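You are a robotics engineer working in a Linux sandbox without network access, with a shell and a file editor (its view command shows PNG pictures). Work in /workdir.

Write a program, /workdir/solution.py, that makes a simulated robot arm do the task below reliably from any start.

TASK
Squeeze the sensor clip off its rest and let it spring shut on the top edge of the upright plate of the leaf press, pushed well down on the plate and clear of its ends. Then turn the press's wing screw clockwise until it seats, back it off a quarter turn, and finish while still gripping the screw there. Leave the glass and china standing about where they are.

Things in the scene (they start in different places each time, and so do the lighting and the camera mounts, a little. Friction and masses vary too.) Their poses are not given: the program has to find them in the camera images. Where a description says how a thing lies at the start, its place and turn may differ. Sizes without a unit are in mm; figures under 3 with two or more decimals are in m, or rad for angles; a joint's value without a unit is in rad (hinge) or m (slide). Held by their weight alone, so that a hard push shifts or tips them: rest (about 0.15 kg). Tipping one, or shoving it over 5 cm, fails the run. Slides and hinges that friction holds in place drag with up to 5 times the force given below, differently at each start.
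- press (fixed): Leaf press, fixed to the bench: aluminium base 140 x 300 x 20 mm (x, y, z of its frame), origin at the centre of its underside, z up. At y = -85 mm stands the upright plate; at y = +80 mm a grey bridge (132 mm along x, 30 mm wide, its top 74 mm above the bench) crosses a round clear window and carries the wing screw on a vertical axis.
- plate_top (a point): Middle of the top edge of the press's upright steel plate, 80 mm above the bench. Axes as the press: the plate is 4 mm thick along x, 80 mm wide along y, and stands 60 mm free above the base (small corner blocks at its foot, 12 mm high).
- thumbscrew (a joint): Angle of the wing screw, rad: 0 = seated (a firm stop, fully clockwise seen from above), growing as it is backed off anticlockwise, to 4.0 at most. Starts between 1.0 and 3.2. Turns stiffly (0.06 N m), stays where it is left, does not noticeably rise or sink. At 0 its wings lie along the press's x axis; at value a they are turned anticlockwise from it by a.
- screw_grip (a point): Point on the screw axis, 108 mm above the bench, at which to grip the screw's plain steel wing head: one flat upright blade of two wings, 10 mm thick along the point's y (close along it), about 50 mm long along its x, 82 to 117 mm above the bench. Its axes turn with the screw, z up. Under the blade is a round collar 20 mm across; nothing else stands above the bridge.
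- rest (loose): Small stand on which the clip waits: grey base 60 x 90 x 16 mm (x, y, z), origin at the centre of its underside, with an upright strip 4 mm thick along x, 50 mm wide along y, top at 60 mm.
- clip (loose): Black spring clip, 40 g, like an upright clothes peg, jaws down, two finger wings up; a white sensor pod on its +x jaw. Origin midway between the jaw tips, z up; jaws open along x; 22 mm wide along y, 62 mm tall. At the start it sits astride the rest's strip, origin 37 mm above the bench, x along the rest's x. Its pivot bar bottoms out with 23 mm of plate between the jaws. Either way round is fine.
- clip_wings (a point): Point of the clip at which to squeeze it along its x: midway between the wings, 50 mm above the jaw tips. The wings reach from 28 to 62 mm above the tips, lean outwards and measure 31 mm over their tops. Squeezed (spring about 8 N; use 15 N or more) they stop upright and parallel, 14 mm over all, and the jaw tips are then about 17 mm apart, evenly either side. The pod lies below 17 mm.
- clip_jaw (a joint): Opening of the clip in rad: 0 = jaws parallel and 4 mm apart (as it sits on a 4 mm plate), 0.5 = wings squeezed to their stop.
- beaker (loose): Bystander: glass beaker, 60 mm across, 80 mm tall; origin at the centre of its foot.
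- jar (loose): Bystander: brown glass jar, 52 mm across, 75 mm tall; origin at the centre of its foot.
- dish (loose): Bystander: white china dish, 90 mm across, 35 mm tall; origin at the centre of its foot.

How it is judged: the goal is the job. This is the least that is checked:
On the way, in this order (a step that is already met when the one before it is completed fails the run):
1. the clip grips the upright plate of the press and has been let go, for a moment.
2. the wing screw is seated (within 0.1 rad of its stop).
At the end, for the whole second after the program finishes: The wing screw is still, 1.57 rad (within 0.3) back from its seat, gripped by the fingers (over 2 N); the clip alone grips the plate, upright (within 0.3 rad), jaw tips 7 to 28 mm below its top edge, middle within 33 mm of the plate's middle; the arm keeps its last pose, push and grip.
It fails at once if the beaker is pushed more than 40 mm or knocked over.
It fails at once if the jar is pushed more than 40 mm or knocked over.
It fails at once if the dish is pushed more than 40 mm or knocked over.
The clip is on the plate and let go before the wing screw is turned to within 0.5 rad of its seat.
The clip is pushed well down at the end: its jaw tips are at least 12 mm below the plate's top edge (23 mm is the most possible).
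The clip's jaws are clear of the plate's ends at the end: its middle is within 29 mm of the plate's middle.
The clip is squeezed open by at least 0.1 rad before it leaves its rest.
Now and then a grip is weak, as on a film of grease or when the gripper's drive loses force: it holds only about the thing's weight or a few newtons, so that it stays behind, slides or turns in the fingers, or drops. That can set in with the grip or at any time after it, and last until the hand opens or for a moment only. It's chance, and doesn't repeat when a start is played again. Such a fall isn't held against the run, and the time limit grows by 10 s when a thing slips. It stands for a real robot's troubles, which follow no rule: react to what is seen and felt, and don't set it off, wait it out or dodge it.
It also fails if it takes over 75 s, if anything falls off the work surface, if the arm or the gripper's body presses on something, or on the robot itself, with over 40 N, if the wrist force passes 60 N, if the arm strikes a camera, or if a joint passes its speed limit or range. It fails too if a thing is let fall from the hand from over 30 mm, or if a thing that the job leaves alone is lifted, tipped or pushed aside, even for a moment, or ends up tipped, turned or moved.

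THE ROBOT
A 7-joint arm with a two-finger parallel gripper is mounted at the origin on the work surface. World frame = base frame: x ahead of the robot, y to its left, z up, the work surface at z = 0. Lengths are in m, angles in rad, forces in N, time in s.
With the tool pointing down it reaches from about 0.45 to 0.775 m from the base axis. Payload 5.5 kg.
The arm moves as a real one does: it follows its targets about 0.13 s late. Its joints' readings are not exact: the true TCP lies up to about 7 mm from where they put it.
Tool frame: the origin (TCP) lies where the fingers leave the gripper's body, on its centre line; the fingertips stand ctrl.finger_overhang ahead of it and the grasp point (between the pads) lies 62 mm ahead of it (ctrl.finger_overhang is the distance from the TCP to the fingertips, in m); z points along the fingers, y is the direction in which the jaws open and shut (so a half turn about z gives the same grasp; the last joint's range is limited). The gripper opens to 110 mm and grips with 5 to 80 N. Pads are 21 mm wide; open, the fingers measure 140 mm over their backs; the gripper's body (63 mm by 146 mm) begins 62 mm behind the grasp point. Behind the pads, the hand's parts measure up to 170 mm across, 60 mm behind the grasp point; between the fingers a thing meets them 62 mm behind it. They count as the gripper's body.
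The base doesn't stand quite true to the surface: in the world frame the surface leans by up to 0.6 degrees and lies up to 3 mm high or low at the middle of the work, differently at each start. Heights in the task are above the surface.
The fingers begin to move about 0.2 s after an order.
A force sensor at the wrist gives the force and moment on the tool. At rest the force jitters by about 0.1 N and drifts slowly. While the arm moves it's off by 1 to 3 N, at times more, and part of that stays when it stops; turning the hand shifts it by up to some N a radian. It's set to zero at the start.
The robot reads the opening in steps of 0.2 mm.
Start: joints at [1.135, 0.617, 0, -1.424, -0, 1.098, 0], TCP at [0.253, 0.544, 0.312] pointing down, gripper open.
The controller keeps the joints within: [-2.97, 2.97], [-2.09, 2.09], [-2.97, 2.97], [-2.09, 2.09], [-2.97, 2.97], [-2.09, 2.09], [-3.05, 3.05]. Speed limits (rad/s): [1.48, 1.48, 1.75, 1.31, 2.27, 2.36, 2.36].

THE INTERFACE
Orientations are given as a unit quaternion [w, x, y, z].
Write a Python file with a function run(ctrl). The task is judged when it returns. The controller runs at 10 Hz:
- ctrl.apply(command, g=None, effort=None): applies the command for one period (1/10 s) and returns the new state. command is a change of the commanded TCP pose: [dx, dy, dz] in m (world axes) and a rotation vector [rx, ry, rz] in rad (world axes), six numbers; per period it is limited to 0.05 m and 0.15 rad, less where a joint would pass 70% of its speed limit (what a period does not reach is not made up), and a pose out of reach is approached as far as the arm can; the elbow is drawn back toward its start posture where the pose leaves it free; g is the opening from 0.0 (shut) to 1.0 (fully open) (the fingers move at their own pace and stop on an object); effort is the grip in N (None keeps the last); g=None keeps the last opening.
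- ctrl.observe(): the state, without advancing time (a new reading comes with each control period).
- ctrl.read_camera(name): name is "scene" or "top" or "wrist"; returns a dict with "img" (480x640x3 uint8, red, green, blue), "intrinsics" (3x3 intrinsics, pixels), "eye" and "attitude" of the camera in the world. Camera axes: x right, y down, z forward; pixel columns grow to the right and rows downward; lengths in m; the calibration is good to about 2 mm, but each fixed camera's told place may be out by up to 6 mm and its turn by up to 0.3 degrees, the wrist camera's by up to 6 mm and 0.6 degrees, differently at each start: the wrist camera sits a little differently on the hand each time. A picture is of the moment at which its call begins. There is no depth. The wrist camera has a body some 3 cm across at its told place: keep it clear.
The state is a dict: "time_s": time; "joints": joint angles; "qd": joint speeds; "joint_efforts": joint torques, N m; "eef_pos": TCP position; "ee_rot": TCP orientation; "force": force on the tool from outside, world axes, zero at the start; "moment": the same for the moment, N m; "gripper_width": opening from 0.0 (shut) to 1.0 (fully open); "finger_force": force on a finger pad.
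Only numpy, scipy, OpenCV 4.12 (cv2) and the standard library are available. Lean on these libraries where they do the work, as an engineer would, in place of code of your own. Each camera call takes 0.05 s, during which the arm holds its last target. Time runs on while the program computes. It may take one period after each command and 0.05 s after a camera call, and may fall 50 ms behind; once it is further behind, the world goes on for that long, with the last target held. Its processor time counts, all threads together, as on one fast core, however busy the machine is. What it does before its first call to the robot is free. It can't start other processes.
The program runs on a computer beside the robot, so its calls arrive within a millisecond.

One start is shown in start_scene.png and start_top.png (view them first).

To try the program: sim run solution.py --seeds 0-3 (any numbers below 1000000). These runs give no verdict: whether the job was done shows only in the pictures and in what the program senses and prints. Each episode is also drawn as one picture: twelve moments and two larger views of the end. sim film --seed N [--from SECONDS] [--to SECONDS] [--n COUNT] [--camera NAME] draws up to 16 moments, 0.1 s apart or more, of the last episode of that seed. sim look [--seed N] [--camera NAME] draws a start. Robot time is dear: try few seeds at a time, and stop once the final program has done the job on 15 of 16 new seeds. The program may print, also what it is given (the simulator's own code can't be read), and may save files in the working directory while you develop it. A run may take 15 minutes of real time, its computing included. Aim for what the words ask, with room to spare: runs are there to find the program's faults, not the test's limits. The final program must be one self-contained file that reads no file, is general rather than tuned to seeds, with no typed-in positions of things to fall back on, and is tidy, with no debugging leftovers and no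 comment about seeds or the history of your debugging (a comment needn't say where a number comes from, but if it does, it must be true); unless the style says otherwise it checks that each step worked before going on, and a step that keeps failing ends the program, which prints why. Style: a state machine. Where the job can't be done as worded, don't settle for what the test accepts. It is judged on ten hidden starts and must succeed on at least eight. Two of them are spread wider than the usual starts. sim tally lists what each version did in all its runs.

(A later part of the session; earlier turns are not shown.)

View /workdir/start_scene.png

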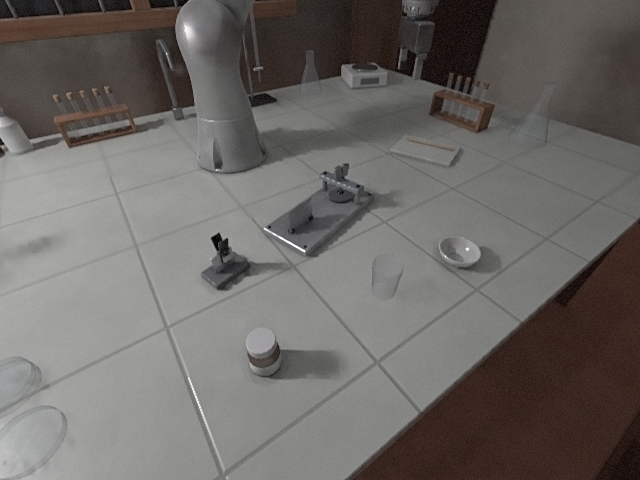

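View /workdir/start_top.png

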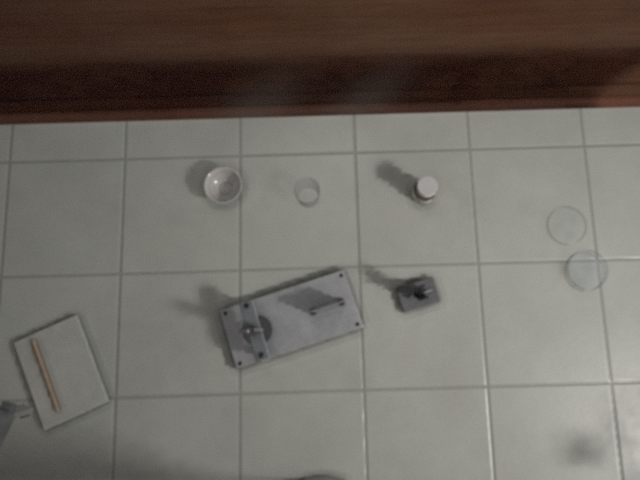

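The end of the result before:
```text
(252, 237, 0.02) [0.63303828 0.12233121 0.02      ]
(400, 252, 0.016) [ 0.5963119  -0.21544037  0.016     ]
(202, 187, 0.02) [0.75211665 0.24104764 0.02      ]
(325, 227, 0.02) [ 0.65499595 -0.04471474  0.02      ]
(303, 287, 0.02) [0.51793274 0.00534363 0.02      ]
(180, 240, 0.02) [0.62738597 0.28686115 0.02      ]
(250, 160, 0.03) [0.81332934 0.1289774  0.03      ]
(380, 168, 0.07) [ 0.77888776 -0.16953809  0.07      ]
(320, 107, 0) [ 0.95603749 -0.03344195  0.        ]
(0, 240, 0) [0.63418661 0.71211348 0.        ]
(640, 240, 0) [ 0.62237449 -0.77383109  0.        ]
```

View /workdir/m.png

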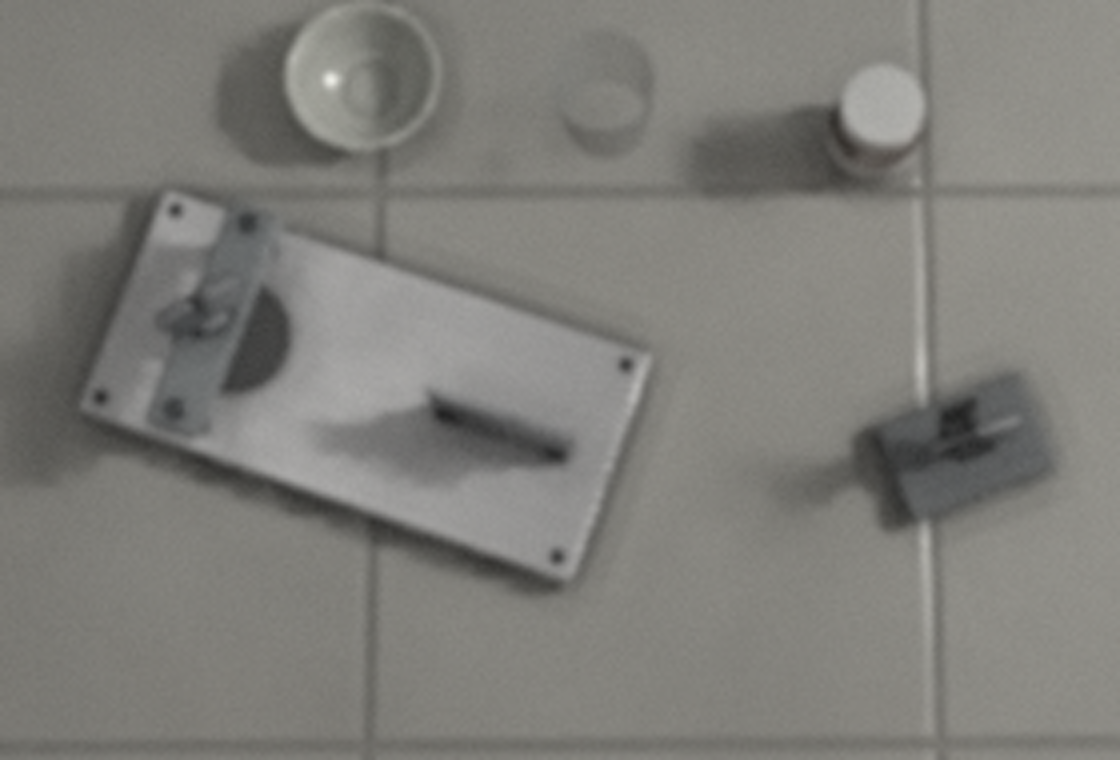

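```bash
cd /workdir; cat > e1.py <<'E'
import numpy as np, pickle, cv2, time
from scipy.spatial.transform import Rotation as R
np.set_printoptions(precision=4,suppress=True)
def down(h): return R.from_euler('z',h)*R.from_euler('x',np.pi)
def run(ctrl):
    s=ctrl.observe(); P=np.array(s['eef_pos']); Q=R.from_quat(s['ee_rot'],scalar_first=True)
    D=[];L=[]
    def go(p,h,g=None,v=0.03,w=0.12,hold=5):
        nonlocal P,Q,s
        q=down(h); p=np.array(p)+[0,0,.062]
        dp=p-P; dr=(q*Q.inv()).as_rotvec()
        n=int(max(np.linalg.norm(dp)/v,np.linalg.norm(dr)/w)*1.5)+2
        u=np.diff((lambda t:t*t*(3-2*t))(np.linspace(0,1,n+1)))
        for k in list(u)+[0]*hold:
            s=ctrl.apply(np.r_[dp*k,dr*k],g); L.append(s)
        P=p;Q=q
        print(round(s['time_s'],2),'err',(s['eef_pos']-P)*1e3,(R.from_quat(s['ee_rot'],scalar_first=True)*Q.inv()).as_rotvec(),s['joints'],s['force'],s['moment'])
    def snap():
        c=ctrl.read_camera('wrist'); c['s']=ctrl.observe(); D.append(c)
    pr=np.array([.637,.121]); ya=np.radians(-19); ey=np.array([-np.sin(ya),np.cos(ya)])
    snap()
    go([*pr,.30],ya-np.pi/2);snap()
    go([*(pr+.08*ey),.20],ya-np.pi/2);snap()
    go([*(pr+.08*ey),.15],ya-np.pi/2);snap()
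    go([*(pr+.08*ey),.15],ya-np.pi,g=.5);snap()
    go([*(pr-.085*ey),.15],ya-np.pi/2,g=.2,hold=8);snap()
    r=[.597,-.215];yr=np.radians(18)
    go([*r,.18],yr-np.pi/2,g=1);snap()
    go([*r,.125],yr-np.pi/2,g=.6);snap()
    go([*r,.125],yr-np.pi);snap()
    pickle.dump((D,L),open('d/e1.pkl','wb'))
E
sim run e1.py --seeds 0; python3 -c "
import pickle,cv2,numpy as np
D,L=pickle.load(open('d/e1.pkl','rb'));I=[d['img'][:,:,::-1] for d in D]
cv2.imwrite('m.png',np.vstack([np.hstack(I[0:3]),np.hstack(I[3:6]),np.hstack(I[6:9])]))"
```

View /workdir/m.png

```text
seed 0: ran (18.35 s)
  peaks (forces smoothed over 0.04 s; joint_speed as a share of its limit): {'wrist_N': 2.29, 'joint_speed': 0.48}
  printed:
    3.55 err [-0.0001  0.0005 -0.0011] [-0. -0. -0.] [ 0.2179  0.6835 -0.053  -1.1776  0.0349  1.2814 -1.0724] [-0.2956 -0.0129  0.0945] [0.0354 0.012  0.0098]
    4.9 err [-0.0024 -0.0035  0.002 ] [-0.  0.  0.] [ 0.3008  0.8791 -0.0243 -1.0936  0.0203  1.1691 -0.9619] [-0.3706  0.2227 -0.0853] [ 0.0137 -0.002   0.0038]
    5.85 err [-0.0016 -0.0015  0.004 ] [-0.  0.  0.] [ 0.2967  0.9363 -0.0162 -1.1223  0.0148  1.0831 -0.959 ] [-0.3816  0.0541 -0.0546] [ 0.0181  0.0073 -0.0023]
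    8.5 err [-0.0024 -0.0059 -0.0065] [-0.  0.  0.] [ 0.3907  0.9445 -0.1974 -1.1223  0.1801  1.0909  0.5217] [ 3.1687 -3.6569  0.0825] [-0.1213 -0.0942  0.0527]
    11.45 err [-0.0022 -0.0028 -0.003 ] [-0.  0.  0.] [-0.014   0.7703  0.124  -1.4505 -0.1079  0.9275 -1.099 ] [-0.5836  0.2987  0.0821] [ 0.0101  0.0215 -0.0044]
    13.4 err [-0.0032  0.0016 -0.0049] [-0.  0. -0.] [-0.4409  0.7788  0.1554 -1.3469 -0.1275  1.0256 -2.1485] [-2.6918 -0.368   0.0419] [-0.0004  0.1129 -0.0116]
    14.35 err [-0.0024  0.0021  0.0035] [-0.  0.  0.] [-0.4094  0.8515  0.1033 -1.3683 -0.0972  0.9267 -2.1677] [-2.6311 -0.5023  0.139 ] [0.0143 0.0939 0.0016]
    17.0 err [-0.0049 -0.0018 -0.0053] [0. 0. 0.] [-0.2359  0.8565 -0.1783 -1.3683  0.1677  0.9315 -0.7683] [ 2.3764 -1.5596  0.1241] [-0.0371 -0.0825  0.0155]
seed 0 drawn, picture: /workdir/pics/film_2_0.png
1 run
```

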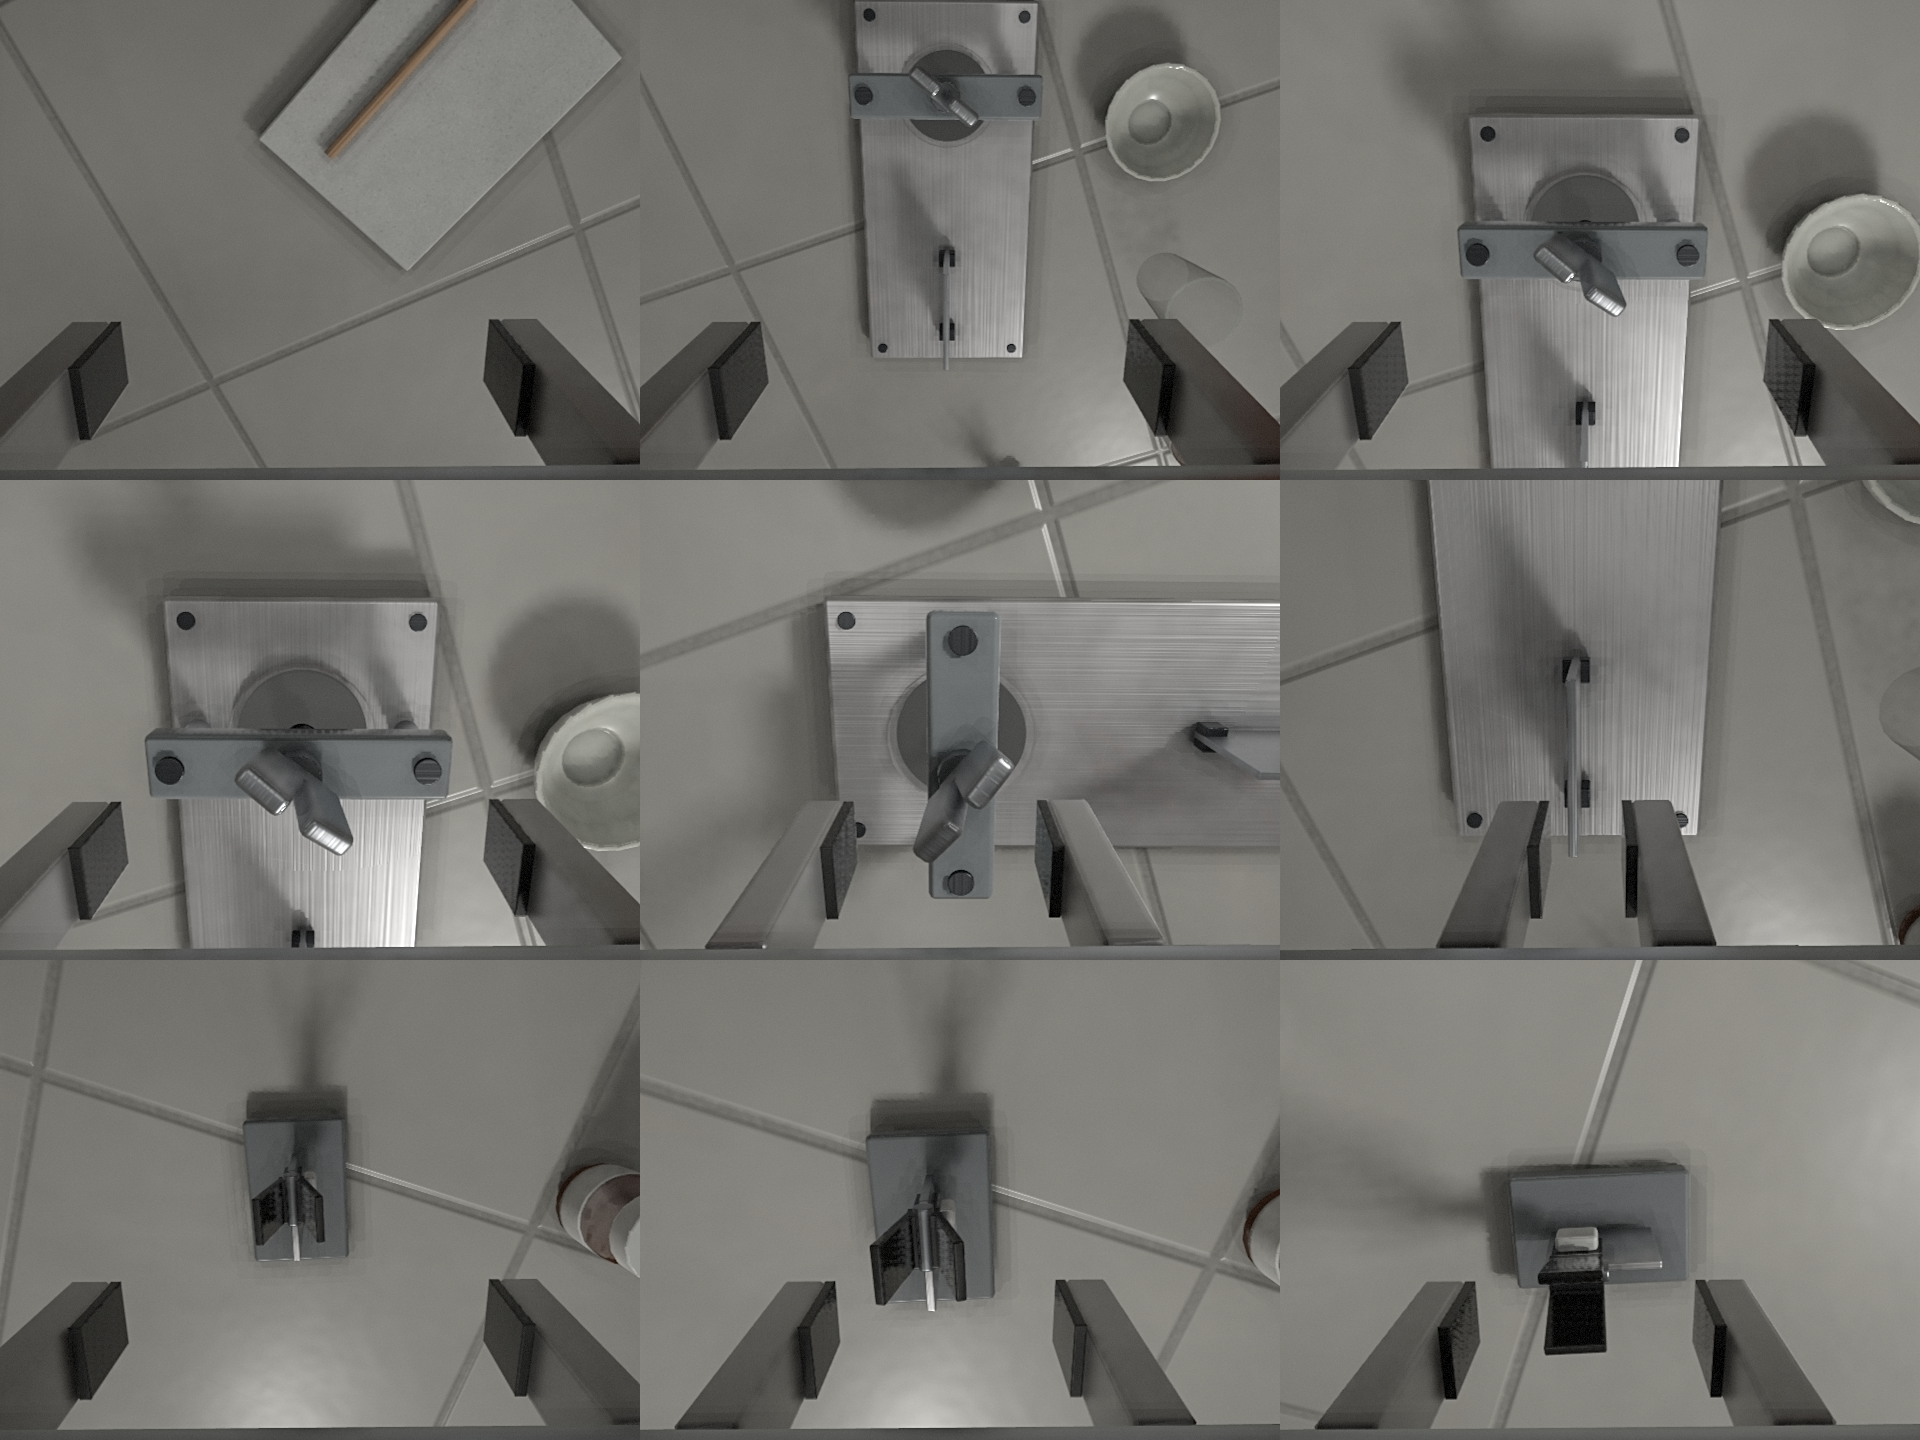

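```bash
cd /workdir; python3 -c "
import pickle,cv2,numpy as np
D,L=pickle.load(open('d/e1.pkl','rb'));I=[d['img'][:,:,::-1] for d in D]
def z(i,x,y,w=160,h=160,f=4): return cv2.resize(np.clip((I[i][y:y+h,x:x+w]/255.)**.6*290,0,255).astype('u1'),None,fx=f,fy=f,interpolation=cv2.INTER_CUBIC)
cv2.imwrite('m.png',np.vstack([np.hstack([z(7,200,200),z(8,220,245),z(6,220,150)]),np.hstack([z(3,215,235),z(4,240,240),z(1,230,20)]),np.hstack([z(0,0,300),z(0,440,300),z(5,220,300)])]))"
```

View /workdir/m.png

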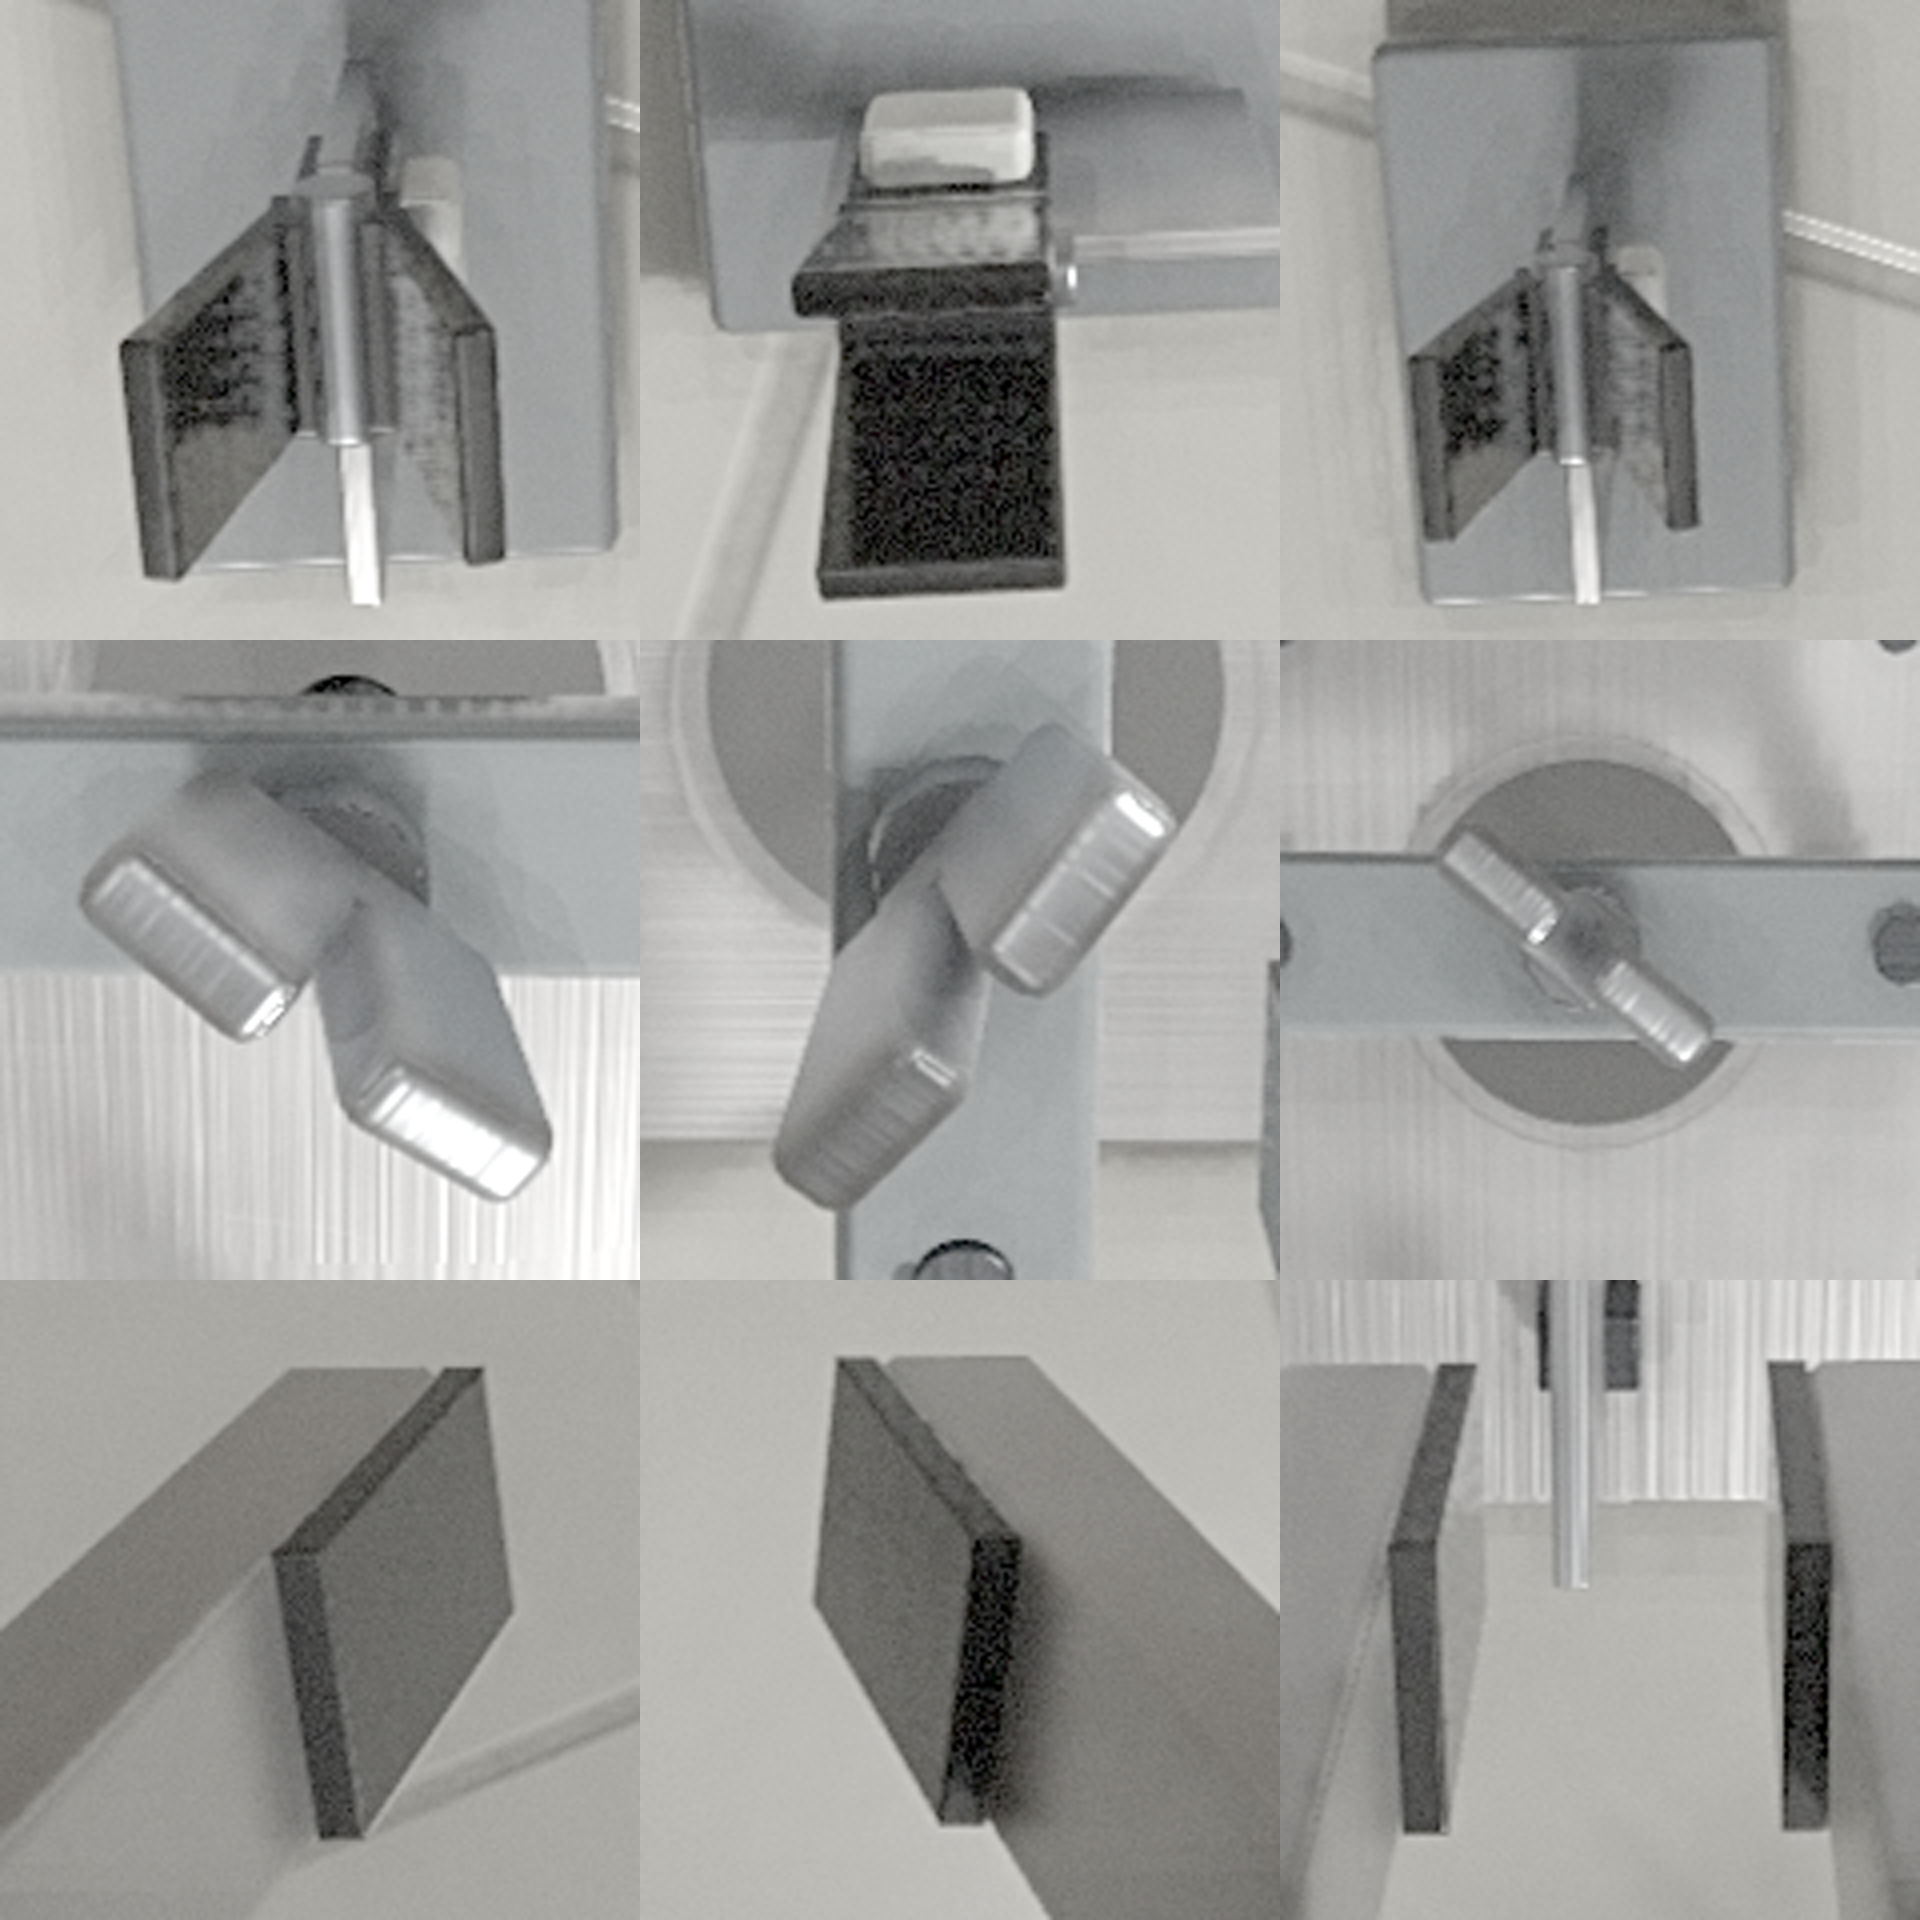

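```bash
cd /workdir; cat > t1.py <<'E'
import pickle,numpy as np,cv2
from scipy.spatial.transform import Rotation as R
from scipy.optimize import least_squares
np.set_printoptions(precision=2,suppress=True,linewidth=150)
D,L=pickle.load(open('d/e1.pkl','rb'))
# bolts: 0:(-x,+y) 1:(+x,+y) 2:(-x,-y) 3:(+x,-y) 4: bridge -x 5: bridge +x
O=[(1,0,229,14),(1,1,384,17),(1,2,242,348),(1,3,371,348),(1,4,223,95),(1,5,387,96),(2,0,207,133),(2,1,402,134),(2,4,197,254),(2,5,408,255),
(3,0,186,140),(3,1,418,142),(3,4,169,290),(3,5,427,291),(4,1,206,140),(4,5,322,160),(4,4,320,403),(5,2,194,340)]
def cen(i,u,v):
    g=D[i]['img'].mean(2).astype('f4');r=22;x0=max(u-r,0);y0=max(v-r,0);p=cv2.GaussianBlur(g[y0:v+r,x0:u+r],(0,0),.8)
    lo=np.median(g[v-3:v+4,u-3:u+4]);hi=np.median(p);m=(p<(lo+hi)/2).astype('u1');n,l,st,c=cv2.connectedComponentsWithStats(m);k=l[v-y0,u-x0]
    print(i,lo,hi,st[k]);return c[k]+[x0,y0]
O=[(i,k,cen(i,u,v)) for i,k,u,v in O]
K=D[0]['intrinsics']
def proj(i,P,h):
    c=D[i];Rc=R.from_quat(c['attitude'],scalar_first=True)
    q=R.from_rotvec(h[3:6]).inv().apply(Rc.inv().apply(P-c['eye'])-h[:3]);x=q[:2]/q[2];x=x*(1+h[6]*x@x)*(1+h[7])
    return x*K[0,0]+K[:2,2]
pads=[((-1,1,1),(120.7,322)),((1,1,1),(128.3,382.5)),((-1,1,0),(79.5,367.5)),((1,1,0),(90.7,439.3)),((-1,-1,1),(489.5,319.5)),((1,-1,1),(483.5,380.3)),((-1,-1,0),(523,364.5)),((1,-1,0),(515,435.8))]
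def res(x,w):
    h=x[:8];o=x[8:11];Ro=R.from_rotvec(x[11:14]);a,b,c,d,e=x[14:19]
    B=np.array([[-a,b,.0205],[a,b,.0205],[-a,-b,.0205],[a,-b,.0205],[-c,d,e],[c,d,e]])
    r=[proj(i,o+Ro.apply(B[k]),h)-p for i,k,p in O]
    s=D[0]['s'];Rt=R.from_quat(s['ee_rot'],scalar_first=True)
    for (sx,sy,sz),p in pads:
        r.append((proj(0,s['eef_pos']+Rt.apply([sx*x[19]+x[22],sy*x[23],x[20] if sz else x[21]]),h)-(np.array(p)-.5)))
    return np.r_[np.ravel(r),h[:3]/.004*.3,h[3:6]/.007*.3,h[6:8]*w,(x[23]-.055)*1e4]
for w in (1e4,1):
  x=np.r_[np.zeros(8),.637,.121,0,0,0,-.33,.058,.138,.055,.08,.076,.0105,.074,.04,0,.055]
  s=least_squares(res,x,args=(w,),x_scale=.01);print(s.x[:8]*1e3,s.x[8:14]*1e3,s.x[14:19]*1e3,s.x[19:]*1e3);print(s.fun)
E
python3 t1.py
```

```text
1 29.666666 92.09108 [ 16   8  13  13 126]
1 56.0 137.64589 [ 17  10  12  13 119]
1 36.0 113.50945 [18 17  9 10 67]
1 63.333332 147.50206 [18 18  9  8 58]
1 44.333332 90.31639 [ 13  11  19  21 317]
1 52.666668 95.52843 [ 12  11  19  21 310]
2 35.666668 98.55846 [ 15  15  16  16 190]
2 57.333332 144.9357 [ 15  15  14  16 180]
2 38.0 98.024734 [ 10   7  25  27 500]
2 60.333332 107.5255 [ 10   7  23  26 476]
3 37.0 104.67935 [ 13  14  19  18 268]
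3 61.333332 152.45007 [ 13  13  18  18 267]
3 40.666668 90.77259 [  7   4  30  33 717]
3 68.333336 107.81583 [  7   3  30  33 733]
4 67.333336 155.67851 [ 13  14  19  18 268]
4 55.0 97.99519 [  4   7  34  33 816]
4 61.333332 102.20143 [  5   8  31  27 653]
5 36.0 104.30107 [ 15  14  15  16 195]
[-3.01 -2.23 -0.65  4.01  6.85  5.79  0.    0.  ] [ 629.66  118.98    3.92   -4.09    2.03 -344.51] [ 57.99 137.25  54.88  79.82  74.92] [10.34 71.81 45.64  0.38 55.  ]
[ 0.22  0.18  0.09 -0.05 -0.04 -0.36  0.6   0.    0.48 -0.06  0.31 -0.05 -0.35 -0.26 -0.28  0.23  0.08 -0.13 -0.22  0.43 -0.42 -0.35 -0.48  0.21
 -0.08 -0.77  0.06  0.97  0.07  0.14 -0.23 -0.28 -0.1  -0.13  0.16  0.22 -0.1  -0.11  0.16  0.63  0.03  0.35  0.07 -0.23 -0.4  -0.19 -0.27  0.04
  0.64 -0.05  0.09 -0.4  -0.23 -0.17 -0.05  0.17  0.29  0.25  0.    0.   -0.01]
[-3.03 -2.35 -0.68  4.47  6.9   5.74  2.77  2.65] [ 629.67  118.99    2.94   -3.7     2.15 -344.45] [ 58.01 137.26  54.89  79.83  75.11] [10.34 72.3  46.1   0.32 55.  ]
[ 0.12  0.07  0.14 -0.14 -0.12 -0.24  0.64  0.1   0.4  -0.06  0.37 -0.04 -0.37 -0.24 -0.29  0.25  0.07 -0.08 -0.19  0.46 -0.36 -0.33 -0.54  0.24
 -0.01 -0.79  0.04  0.93  0.14  0.14 -0.24 -0.25 -0.11 -0.12  0.22  0.09 -0.07 -0.11  0.12  0.64  0.08  0.34  0.01 -0.2  -0.43 -0.18 -0.25  0.03
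  0.58 -0.07  0.12 -0.4  -0.23 -0.18 -0.05  0.19  0.3   0.25  0.    0.   -0.01]
```

```bash
cd /workdir; cat > p1.py <<'E'
"""Clip the sensor onto the leaf press, then seat its wing screw and back it off.

The top camera gives rough places. The wrist camera, calibrated against the finger
pads and the press's bolts, gives exact ones. The wrist force confirms each contact.
Lengths are in m and angles in rad, unless a name or comment says otherwise.
"""
from collections import namedtuple
from itertools import combinations, product

import cv2
import numpy as np
from scipy.optimize import least_squares
from scipy.spatial.transform import Rotation

cv2.setNumThreads(1)

MM = 1e-3
PI = np.pi
X, Y, Z = np.eye(3)


class StepFailed(Exception):
    """A step did not have the effect it should have had."""


# ---------------------------------------------------------------- geometry

def frame(pos=(0, 0, 0), rotvec=(0, 0, 0)):
    t = np.eye(4)
    t[:3, :3] = cv2.Rodrigues(np.array(rotvec, float))[0]
    t[:3, 3] = pos
    return t


def frame_of(pos, quat):
    return frame(pos, Rotation.from_quat(quat, scalar_first=True).as_rotvec())


def nudge(pose, step):
    """The pose, shifted and turned in its own axes by a six-vector."""
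    return pose @ frame(step[:3], step[3:6])


def carry(pose, points):
    return np.asarray(points) @ pose[:3, :3].T + pose[:3, 3]


def inverse(pose):
    return np.linalg.inv(pose)


def heading_of(pose):
    return np.arctan2(pose[1, 0], pose[0, 0])


def wrap(angle, period=2 * PI):
    return (angle + period / 2) % period - period / 2


def unit(v):
    return v / (np.linalg.norm(v, axis=-1, keepdims=True) + 1e-12)


def span(limit, step):
    n = round(limit / step)
    return np.arange(-n, n + 1) * step


def grid(x=(0,), y=(0,), z=(0,), rx=(0,), ry=(0,), rz=(0,)):
    return np.stack(np.meshgrid(x, y, z, rx, ry, rz), -1).reshape(-1, 6).astype(float)


# ---------------------------------------------------------------- models

# shade: -1 darker than its surroundings, 0 unknown, None only hides other parts
Box = namedtuple("Box", "pose half shade")


def box(xs, ys, zs, shade=None, pose=np.eye(4)):
    """A box from its extents in mm, in the axes of the given pose."""
    ends = np.array([xs, ys, zs]) * MM
    return Box(pose @ frame(ends.mean(1)), abs(ends[:, 1] - ends[:, 0]) / 2, shade)


def placed(boxes, pose):
    return [Box(pose @ b.pose, b.half, b.shade) for b in boxes]


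GRASP_AHEAD = 62 * MM
FULL_OPENING = 110 * MM

# x, y, z of the top and radius of each dark bolt head of the press
BOLTS = np.array([[-58, 138, 20.5, 5], [58, 138, 20.5, 5], [-58, -138, 20.5, 5],
                  [58, -138, 20.5, 5], [-55, 80, 75.5, 6.2], [55, 80, 75.5, 6.2]]) * MM
PRESS_BASE = box((-70, 70), (-150, 150), (0, 20))
PRESS_UPPER = [box((-66, 66), (65, 95), (62, 74)), box((-2, 2), (-125, -45), (20, 80))]
PLATE_TOP = frame((0, -85 * MM, 80 * MM))
SCREW_AXIS = frame((0, 80 * MM, 0))
REST_BASE = box((-30, 30), (-45, 45), (0, 16), -1)
STRIP_TOP = frame((0, 0, 60 * MM))
CLIP_DEPTH = 23 * MM
CLIP_PIVOT = 27 * MM
JAW_SHUT, JAW_ON_PLATE, JAW_SQUEEZED = -0.15, 0.0, 0.5


def pad_model(width):
    """The finger pads, about the grasp point."""
    w = width / 2 / MM
    return [box((-10.5, 10.5), (s * w, s * (w + 3)), (-14, 12), -1) for s in (1, -1)]


def hand_model(width):
    """What the hand hides from the wrist camera, about the grasp point."""
    w = width / 2 / MM
    fingers = [box((-11, 11), (s * (w + 3), s * (w + 16)), (-62, 12)) for s in (1, -1)]
    pads = [b._replace(shade=None) for b in pad_model(width)]
    return fingers + pads + [box((-33, 33), (-90, 90), (-100, -60))]


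def clip_model(jaw):
    parts = []
    for side in (0, PI):
        half = frame(CLIP_PIVOT * Z, side * Z) @ frame(rotvec=-jaw / 2 * Y)
        parts.append(box((4, 7), (-11, 11), (1, 35), -1, half @ frame(rotvec=0.25 * Y)))
        parts.append(box((2, 5), (-11, 11), (-27, 0), -1, half))
    return parts + [box((-3, 3), (-12, 12), (23, 30))]


def wing_head_model():
    lean = frame((9.5 * MM, 0, 99 * MM), 0.33 * Y)
    return [box((-10, 10), (-5, 5), (-15, 15), 0, frame(rotvec=side * Z) @ lean)
            for side in (0, PI)]


def hidden(points, eye, boxes):
    """Which points lie behind, or in, one of the boxes."""
    out = np.zeros(len(points), bool)
    for b in boxes:
        back = inverse(b.pose)
        start = carry(back, eye)
        ray = carry(back, points) - start + 1e-12
        half = b.half - 0.1 * MM
        t0, t1 = (-half - start) / ray, (half - start) / ray
        enter, leave = np.minimum(t0, t1).max(1), np.maximum(t0, t1).min(1)
        out |= (enter < leave) & (enter < 1) & (leave > 0)
    return out


# ---------------------------------------------------------------- pictures

def sample(image, pixels):
    """Bilinear lookup at an array of pixels of shape (rows, columns, 2)."""
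    return cv2.remap(image, np.ascontiguousarray(pixels, np.float32), None, cv2.INTER_LINEAR)


class View:
    """A picture with the pose of its camera and, for the wrist camera, of the hand."""

    def __init__(self, shot, hand=None, width=None):
        self.grey = cv2.cvtColor(shot["img"], cv2.COLOR_RGB2GRAY).astype(np.float32)
        self.tone = np.log(cv2.GaussianBlur(self.grey, (0, 0), 0.8) + 25)
        self.slope = np.dstack([cv2.Sobel(self.tone, -1, 1, 0, scale=1 / 8),
                                cv2.Sobel(self.tone, -1, 0, 1, scale=1 / 8)])
        self.k = np.array(shot["intrinsics"])
        self.told = self.pose = frame_of(shot["eye"], shot["attitude"])
        self.hand, self.width = hand, width

    def correct(self, mount_error):
        self.pose = nudge(self.told, mount_error)
        return self

    def project(self, points):
        local = (points - self.pose[:3, 3]) @ self.pose[:3, :3]
        return local[..., :2] / local[..., 2:] * self.k[0, 0] + self.k[:2, 2]

    def sees(self, points, boxes=()):
        if self.hand is not None:
            boxes = list(boxes) + placed(hand_model(self.width), self.hand)
        pixels = self.project(points)
        inside = ((pixels > 3) & (pixels < np.array(self.grey.shape[::-1]) - 4)).all(1)
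        return inside & ~hidden(points, self.pose[:3, 3], boxes)

    def flatten(self, plane, xs, ys):
        """The picture resampled on a plane: rows follow ys and columns follow xs."""
        u, v = np.meshgrid(xs, ys)
        pixels = self.project(carry(plane, np.dstack([u, v, 0 * u])))
        return cv2.remap(self.tone, pixels.astype(np.float32), None, cv2.INTER_LINEAR,
                         borderMode=cv2.BORDER_REPLICATE)


class Outline:
    """Points on the edges of a model that one view should show, with their normals."""

    def __init__(self, view, model, pose, pitch, self_hiding=False):
        eye = carry(inverse(pose), view.pose[:3, 3])
        points, along, outward, shade = [], [], [], []
        for b in (b for b in model if b.shade is not None):
            axes, local_eye = b.pose[:3, :3].T, carry(inverse(b.pose), eye)
            for (i, j), (si, sj) in product(combinations(range(3), 2), product((1, -1), repeat=2)):
                facing = int(si * local_eye[i] > b.half[i]) + int(sj * local_eye[j] > b.half[j])
                if facing == 0 or (facing == 2 and b.shade):
                    continue
                k = 3 - i - j
                n = max(1, round(2 * b.half[k] / pitch))
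                middle = b.pose[:3, 3] + si * b.half[i] * axes[i] + sj * b.half[j] * axes[j]
                points += list(middle + np.outer((2 * np.arange(n) + 1) / n - 1, b.half[k] * axes[k]))
                along += n * [axes[k]]
                outward += n * [b.pose[:3, 3]]
                shade += n * [b.shade]
        points, along, outward = np.array(points), np.array(along), np.array(outward)
        pixels = view.project(carry(pose, points))
        tangent = view.project(carry(pose, points + along * MM)) - pixels
        normal = unit(tangent[:, ::-1] * [1, -1])
        normal *= np.sign(((pixels - view.project(carry(pose, outward))) * normal).sum(1))[:, None]
        keep = hidden(points, eye, model) == 0
        keep &= self_hiding or view.sees(carry(pose, points))
        self.view, self.points, self.normal = view, points[keep], normal[keep]
        self.signed = np.array(shade)[keep] != 0

    def contrast(self, pixels):
        """Brightness slope across the edges, for pixels of shape (any, points, 2)."""
        slope = (sample(self.view.slope, pixels) * self.normal).sum(-1)
        return np.where(self.signed, slope, abs(slope))

    def support(self, poses):
        """How much of the outline shows in the picture at each pose, in points."""
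        points = self.points @ poses[:, :3, :3].transpose(0, 2, 1) + poses[:, None, :3, 3]
        return np.tanh(np.maximum(self.contrast(self.view.project(points)), 0) / 0.06).sum(1)

    def snap(self, pose, reach):
        """The best edge within reach (pixels) of each point, and a weight for it."""
        pixels = self.view.project(carry(pose, self.points))
        offsets = span(reach, 0.25)
        slope = self.contrast(pixels + offsets[:, None, None] * self.normal)
        best = (slope * np.exp(-0.5 * (offsets[:, None] / reach) ** 2)).argmax(0)
        weight = np.tanh(np.maximum(slope[best, np.arange(len(best))], 0) / 0.06)
        return pixels + offsets[best, None] * self.normal, weight


def outlines(views, model, pose, pitch, **options):
    found = [Outline(v, model, pose, pitch, **options) for v in views]
    found = [o for o in found if len(o.points)]
    if not found:
        raise StepFailed("the thing looked for is out of sight")
    return found


def search(views, model, pose, steps, pitch=4 * MM, **options):
    """The best of the poses that the steps lead to, and its share of edges seen."""
    poses = np.tile(np.eye(4), (len(steps), 1, 1))
    poses[:, :3, :3] = Rotation.from_rotvec(steps[:, 3:]).as_matrix()
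    poses[:, :3, 3] = steps[:, :3]
    poses = pose @ poses
    lines = outlines(views, model, pose, pitch, **options)
    score = sum(o.support(poses) for o in lines) / sum(len(o.points) for o in lines)
    return poses[score.argmax()], score.max()


def refine(views, model, pose, freedom, pitch=2 * MM, **options):
    """Fit the model to the edges; freedom is the expected error in each of six axes."""
    freedom, x = np.array(freedom), np.zeros(6)
    for reach in (4, 2.5, 1.5):
        now = nudge(pose, x * freedom)
        lines = outlines(views, model, now, pitch, **options)
        targets = [o.snap(now, reach) for o in lines]

        def misfit(trial):
            at = nudge(pose, trial * freedom)
            return np.concatenate(
                [((o.view.project(carry(at, o.points)) - edge) * o.normal).sum(1) * weight
                 for o, (edge, weight) in zip(lines, targets)] + [trial])

        x = least_squares(misfit, x, loss="soft_l1", f_scale=0.7, max_nfev=5).x
    pose = nudge(pose, x * freedom)
    return pose, search(views, model, pose, grid(), pitch, **options)[1]


# ---------------------------------------------------------------- finding things

def bench_map(top, height, pitch):
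    """The top picture resampled on a level plane over the arm's working area."""
    xs, ys = np.arange(0.25, 0.92, pitch), np.arange(-0.62, 0.62, pitch)
    return top.flatten(frame(height * Z), xs, ys), xs, ys


def spot_map(tone, size):
    """Strength of small dark spots: the lesser curvature of the smoothed picture."""
    smooth = cv2.GaussianBlur(tone, (0, 0), size)
    xx, yy, xy = (cv2.Sobel(smooth, -1, *order) for order in ((2, 0), (0, 2), (1, 1)))
    return np.maximum((xx + yy) / 2 - np.hypot((xx - yy) / 2, xy), 0)


def spot_press(top):
    """Rough pose of the press from the pattern of its six bolts."""
    tone, xs, ys = bench_map(top, BOLTS[0, 2], 2 * MM)
    spots = spot_map(tone, 1.3)
    rows, cols = np.nonzero((spots == cv2.dilate(spots, np.ones((7, 7)))) & (spots > 0))
    order = np.argsort(-spots[rows, cols])[:60]
    peaks = np.c_[xs[cols[order]], ys[rows[order]]]
    strength = cv2.dilate(spot_map(top.tone, 1.2), np.ones((3, 3)))
    best, best_score = None, 0
    for i, j in combinations(range(4), 2):
        side = (BOLTS[j] - BOLTS[i])[:2]
        gaps = peaks[None] - peaks[:, None]
        for a, b in np.argwhere(abs(np.linalg.norm(gaps, axis=2) - np.linalg.norm(side)) < 6 * MM):
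            yaw = np.arctan2(*gaps[a, b, ::-1]) - np.arctan2(*side[::-1])
            middle = (BOLTS[i] + BOLTS[j])[:3] / 2 * [1, 1, 0]
            pose = frame([*(peaks[a] + peaks[b]) / 2, 0], yaw * Z) @ frame(-middle)
            seen = sample(strength, top.project(carry(pose, BOLTS[:, :3]))[None])
            score = np.tanh(seen / 0.06).mean()
            if score > best_score:
                best, best_score = pose, score
    if best_score < 0.45:
        raise StepFailed("the top camera does not show the press")
    return best, best_score


def spot_rest(top, press):
    """Rough pose of the rest: the best dark oblong of its size beside the press."""
    pitch = 3 * MM
    tone, xs, ys = bench_map(top, 16 * MM, pitch)
    u, v = np.meshgrid(xs, ys)
    on_press = carry(inverse(press), np.dstack([u, v, 0 * u]))[..., :2]
    free = (abs(on_press) > PRESS_BASE.half[:2] + 20 * MM).any(-1)
    du, dv = np.meshgrid(span(63 * MM, pitch), span(63 * MM, pitch))
    best, best_score = None, 0
    for yaw in np.arange(0, PI, PI / 24):
        c, s = np.cos(yaw), np.sin(yaw)
        beyond = np.maximum(abs(c * du + s * dv) - REST_BASE.half[0],
                            abs(c * dv - s * du) - REST_BASE.half[1])
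        inside, rim, ring = beyond < 0, abs(beyond + 5 * MM) < 4 * MM, abs(beyond - 5 * MM) < 4 * MM
        kernel = ring / ring.sum() - (inside / inside.sum() + rim / rim.sum()) / 2
        score = cv2.filter2D(tone, -1, kernel.astype(np.float32)) * free
        row, col = np.unravel_index(score.argmax(), score.shape)
        if score[row, col] > best_score:
            best, best_score = frame((xs[col], ys[row], press[2, 3]), yaw * Z), score[row, col]
    if best_score < 0.1:
        raise StepFailed("the top camera does not show the rest")
    return best, best_score


def find_bolts(view, press, reach):
    """Pairs of (bolt in the press's axes, its pixel) for the bolts seen in a wrist view."""
    pitch, found = 0.5 * MM, []
    for *centre, radius in BOLTS:
        plane = press @ frame(centre)
        corners = carry(plane, np.array([X, -X, Y, -Y]) * (radius + 2 * MM) + Z * MM)
        if not view.sees(corners, placed(PRESS_UPPER, press)).all():
            continue
        near, wide = span(radius + 3 * MM, pitch), span(radius + 3 * MM + reach, pitch)
        disc = np.clip((np.hypot(*np.meshgrid(near, near)) - radius) / pitch, -1, 1)
        match = cv2.matchTemplate(view.flatten(plane, wide, wide), disc.astype(np.float32),
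                                  cv2.TM_CCOEFF_NORMED)
        _, score, _, (col, row) = cv2.minMaxLoc(match)
        if score < 0.7 or min(row, col) == 0 or max(row, col) == len(match) - 1:
            continue
        peak = np.array([col, row], float)
        for axis, (a, b, c) in enumerate((match[row, col - 1:col + 2], match[row - 1:row + 2, col])):
            peak[axis] += 0.5 * (a - c) / (a - 2 * b + c)
        offset = (peak - (len(match) - 1) / 2) * pitch
        found.append((np.array(centre), view.project(carry(plane, [*offset, 0]))))
    return found


def find_pads(views):
    """Corners of the pads about the grasp point, and their pixels, from open-handed views."""
    pads = pad_model(views[0].width)
    still = []
    for view in views:
        copy = View.__new__(View)
        copy.__dict__.update(view.__dict__, pose=inverse(view.hand) @ view.told)
        still.append(copy)
    steps = grid(span(9 * MM, 0.75 * MM), span(9 * MM, 0.75 * MM), span(7.5 * MM, 1.5 * MM))
    pose, _ = search(still[-2:], pads, np.eye(4), steps, 7 * MM, self_hiding=True)
    pose, score = refine(still, pads, pose, 3 * [3 * MM] + 3 * [0.01], self_hiding=True)
    if score < 0.4:
        raise StepFailed("the wrist camera does not show the finger pads")
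    corners = np.vstack([carry(b.pose, b.half * np.array(list(product((1, -1), repeat=3))))
                         for b in pads])
    return corners, still[0].project(carry(pose, corners))


def calibrate(views, press):
    """Error of the wrist camera's mount and exact pose of the press, fitted together."""
    corners, corner_pixels = find_pads(views)
    corners = carry(views[0].hand, corners)
    spread = np.array(3 * [4 * MM] + 3 * [0.007] + 3 * [10 * MM] + [0.01, 0.01, 0.05])
    x = np.zeros(12)

    def misfit(trial):
        step = trial * spread
        pose = nudge(press, step[6:])
        for view in views:
            view.correct(step[:6])
        return np.concatenate([view.project(carry(pose, bolt)) - pixel for view, bolt, pixel in seen]
                              + [(views[0].project(corners) - corner_pixels).ravel(), trial / 2])

    for reach in (20 * MM, 4 * MM):
        pose = nudge(press, (x * spread)[6:])
        seen = [(view, *bolt) for view in views for bolt in find_bolts(view, pose, reach)]
        x = least_squares(misfit, x, loss="soft_l1", max_nfev=15).x
        errors = np.linalg.norm(misfit(x)[:2 * len(seen)].reshape(-1, 2), axis=1)
    if (errors < 2).sum() < 7:
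        raise StepFailed("the wrist camera does not show the bolts of the press")
    print('calib', len(seen), errors.round(1), (x*spread*1e3).round(1))
    return (x * spread)[:6], nudge(press, (x * spread)[6:])
E
cat > t2.py <<'E'
import pickle,time
from p1 import *
np.set_printoptions(precision=2,suppress=True,linewidth=150)
T=pickle.load(open('d/e0.pkl','rb'))['top']
I=[]
import glob
for f in ['start_top.png']+[f'pics/look_{i}.png' for i in range(1,9)]:
    im=cv2.imread(f);v=View(dict(T,img=im[:,:,::-1].copy()));t=time.time()
    p,s=spot_press(v);r,s2=spot_rest(v,p);print(f,s,s2,p[:2,3],heading_of(p),r[:2,3],heading_of(r),time.time()-t)
    for q in v.project(carry(p,BOLTS[:,:3])): cv2.circle(im,tuple(q.round().astype(int)),4,(0,0,255))
    cv2.polylines(im,[v.project(carry(r,np.array([[30,45,16],[-30,45,16],[-30,-45,16],[30,-45,16]])*MM)).round().astype(int)],True,(0,255,0))
    I.append(im[130:400,130:520])
cv2.imwrite('m.png',np.vstack([np.hstack(I[0:3]),np.hstack(I[3:6]),np.hstack(I[6:9])]))
D,L=pickle.load(open('d/e1.pkl','rb'))
V=[View(d,frame_of(d['s']['eef_pos'],d['s']['ee_rot'])@frame(GRASP_AHEAD*Z),d['s']['gripper_width']*.11) for d in D]
p,_=spot_press(View(T));t=time.time()
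h,p=calibrate(V[:4],p);print(time.time()-t,p[:3,3]*1e3,heading_of(p))
for v in V:v.correct(h)
pickle.dump((V,p,spot_rest(View(T),p)[0]),open('d/t2.pkl','wb'))
E
python3 t2.py
```

View /workdir/m.png

```text
start_top.png 0.9984853 0.31228876 [0.45 0.03] 0.31075191451050066 [ 0.5  -0.24] 0.5235987755982988 1.8304691314697266
pics/look_1.png 0.995873 0.25462487 [0.64 0.13] -0.34877100358390695 [ 0.59 -0.2 ] 0.3926990816987242 1.3961341381072998
pics/look_2.png 0.98727655 0.26905847 [0.44 0.11] 0.32175055439664213 [ 0.42 -0.18] 0.0 1.1915574073791504
pics/look_3.png 0.99184734 0.3576928 [0.62 0.07] -0.31642231331129866 [ 0.45 -0.33] 0.3926990816987242 0.731290340423584
pics/look_4.png 0.99646014 0.32106942 [0.46 0.02] 0.029315248997439092 [ 0.38 -0.24] 2.356194490192345 0.8757071495056152
pics/look_5.png 0.76678926 0.34563622 [0.59 0.12] -0.3613568714012281 [ 0.48 -0.36] 2.748893571891069 1.137345314025879
pics/look_6.png 0.9975843 0.26031438 [0.63 0.03] -0.1436932477746753 [ 0.58 -0.19] 2.356194490192345 0.8103060722351074
pics/look_7.png 0.9905223 0.24127415 [0.51 0.12] -0.10487693873023389 [ 0.55 -0.24] 2.748893571891069 0.7587883472442627
pics/look_8.png 0.99755305 0.27540198 [ 0.59 -0.01] -0.22734380712800384 [ 0.52 -0.26] 0.2617993877991494 0.8251285552978516
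calib 14 [0.2 0.3 0.3 0.6 0.3 0.3 0.6 0.6 0.2 0.4 0.4 0.7 0.3 0.9] [ -3.5  -3.8   1.3   1.5   9.5   4.6  -4.7 -10.2   0.5  -4.4   1.5   6.8]
0.24339675903320312 [629.95 118.36   0.47] -0.34202191872822396
```

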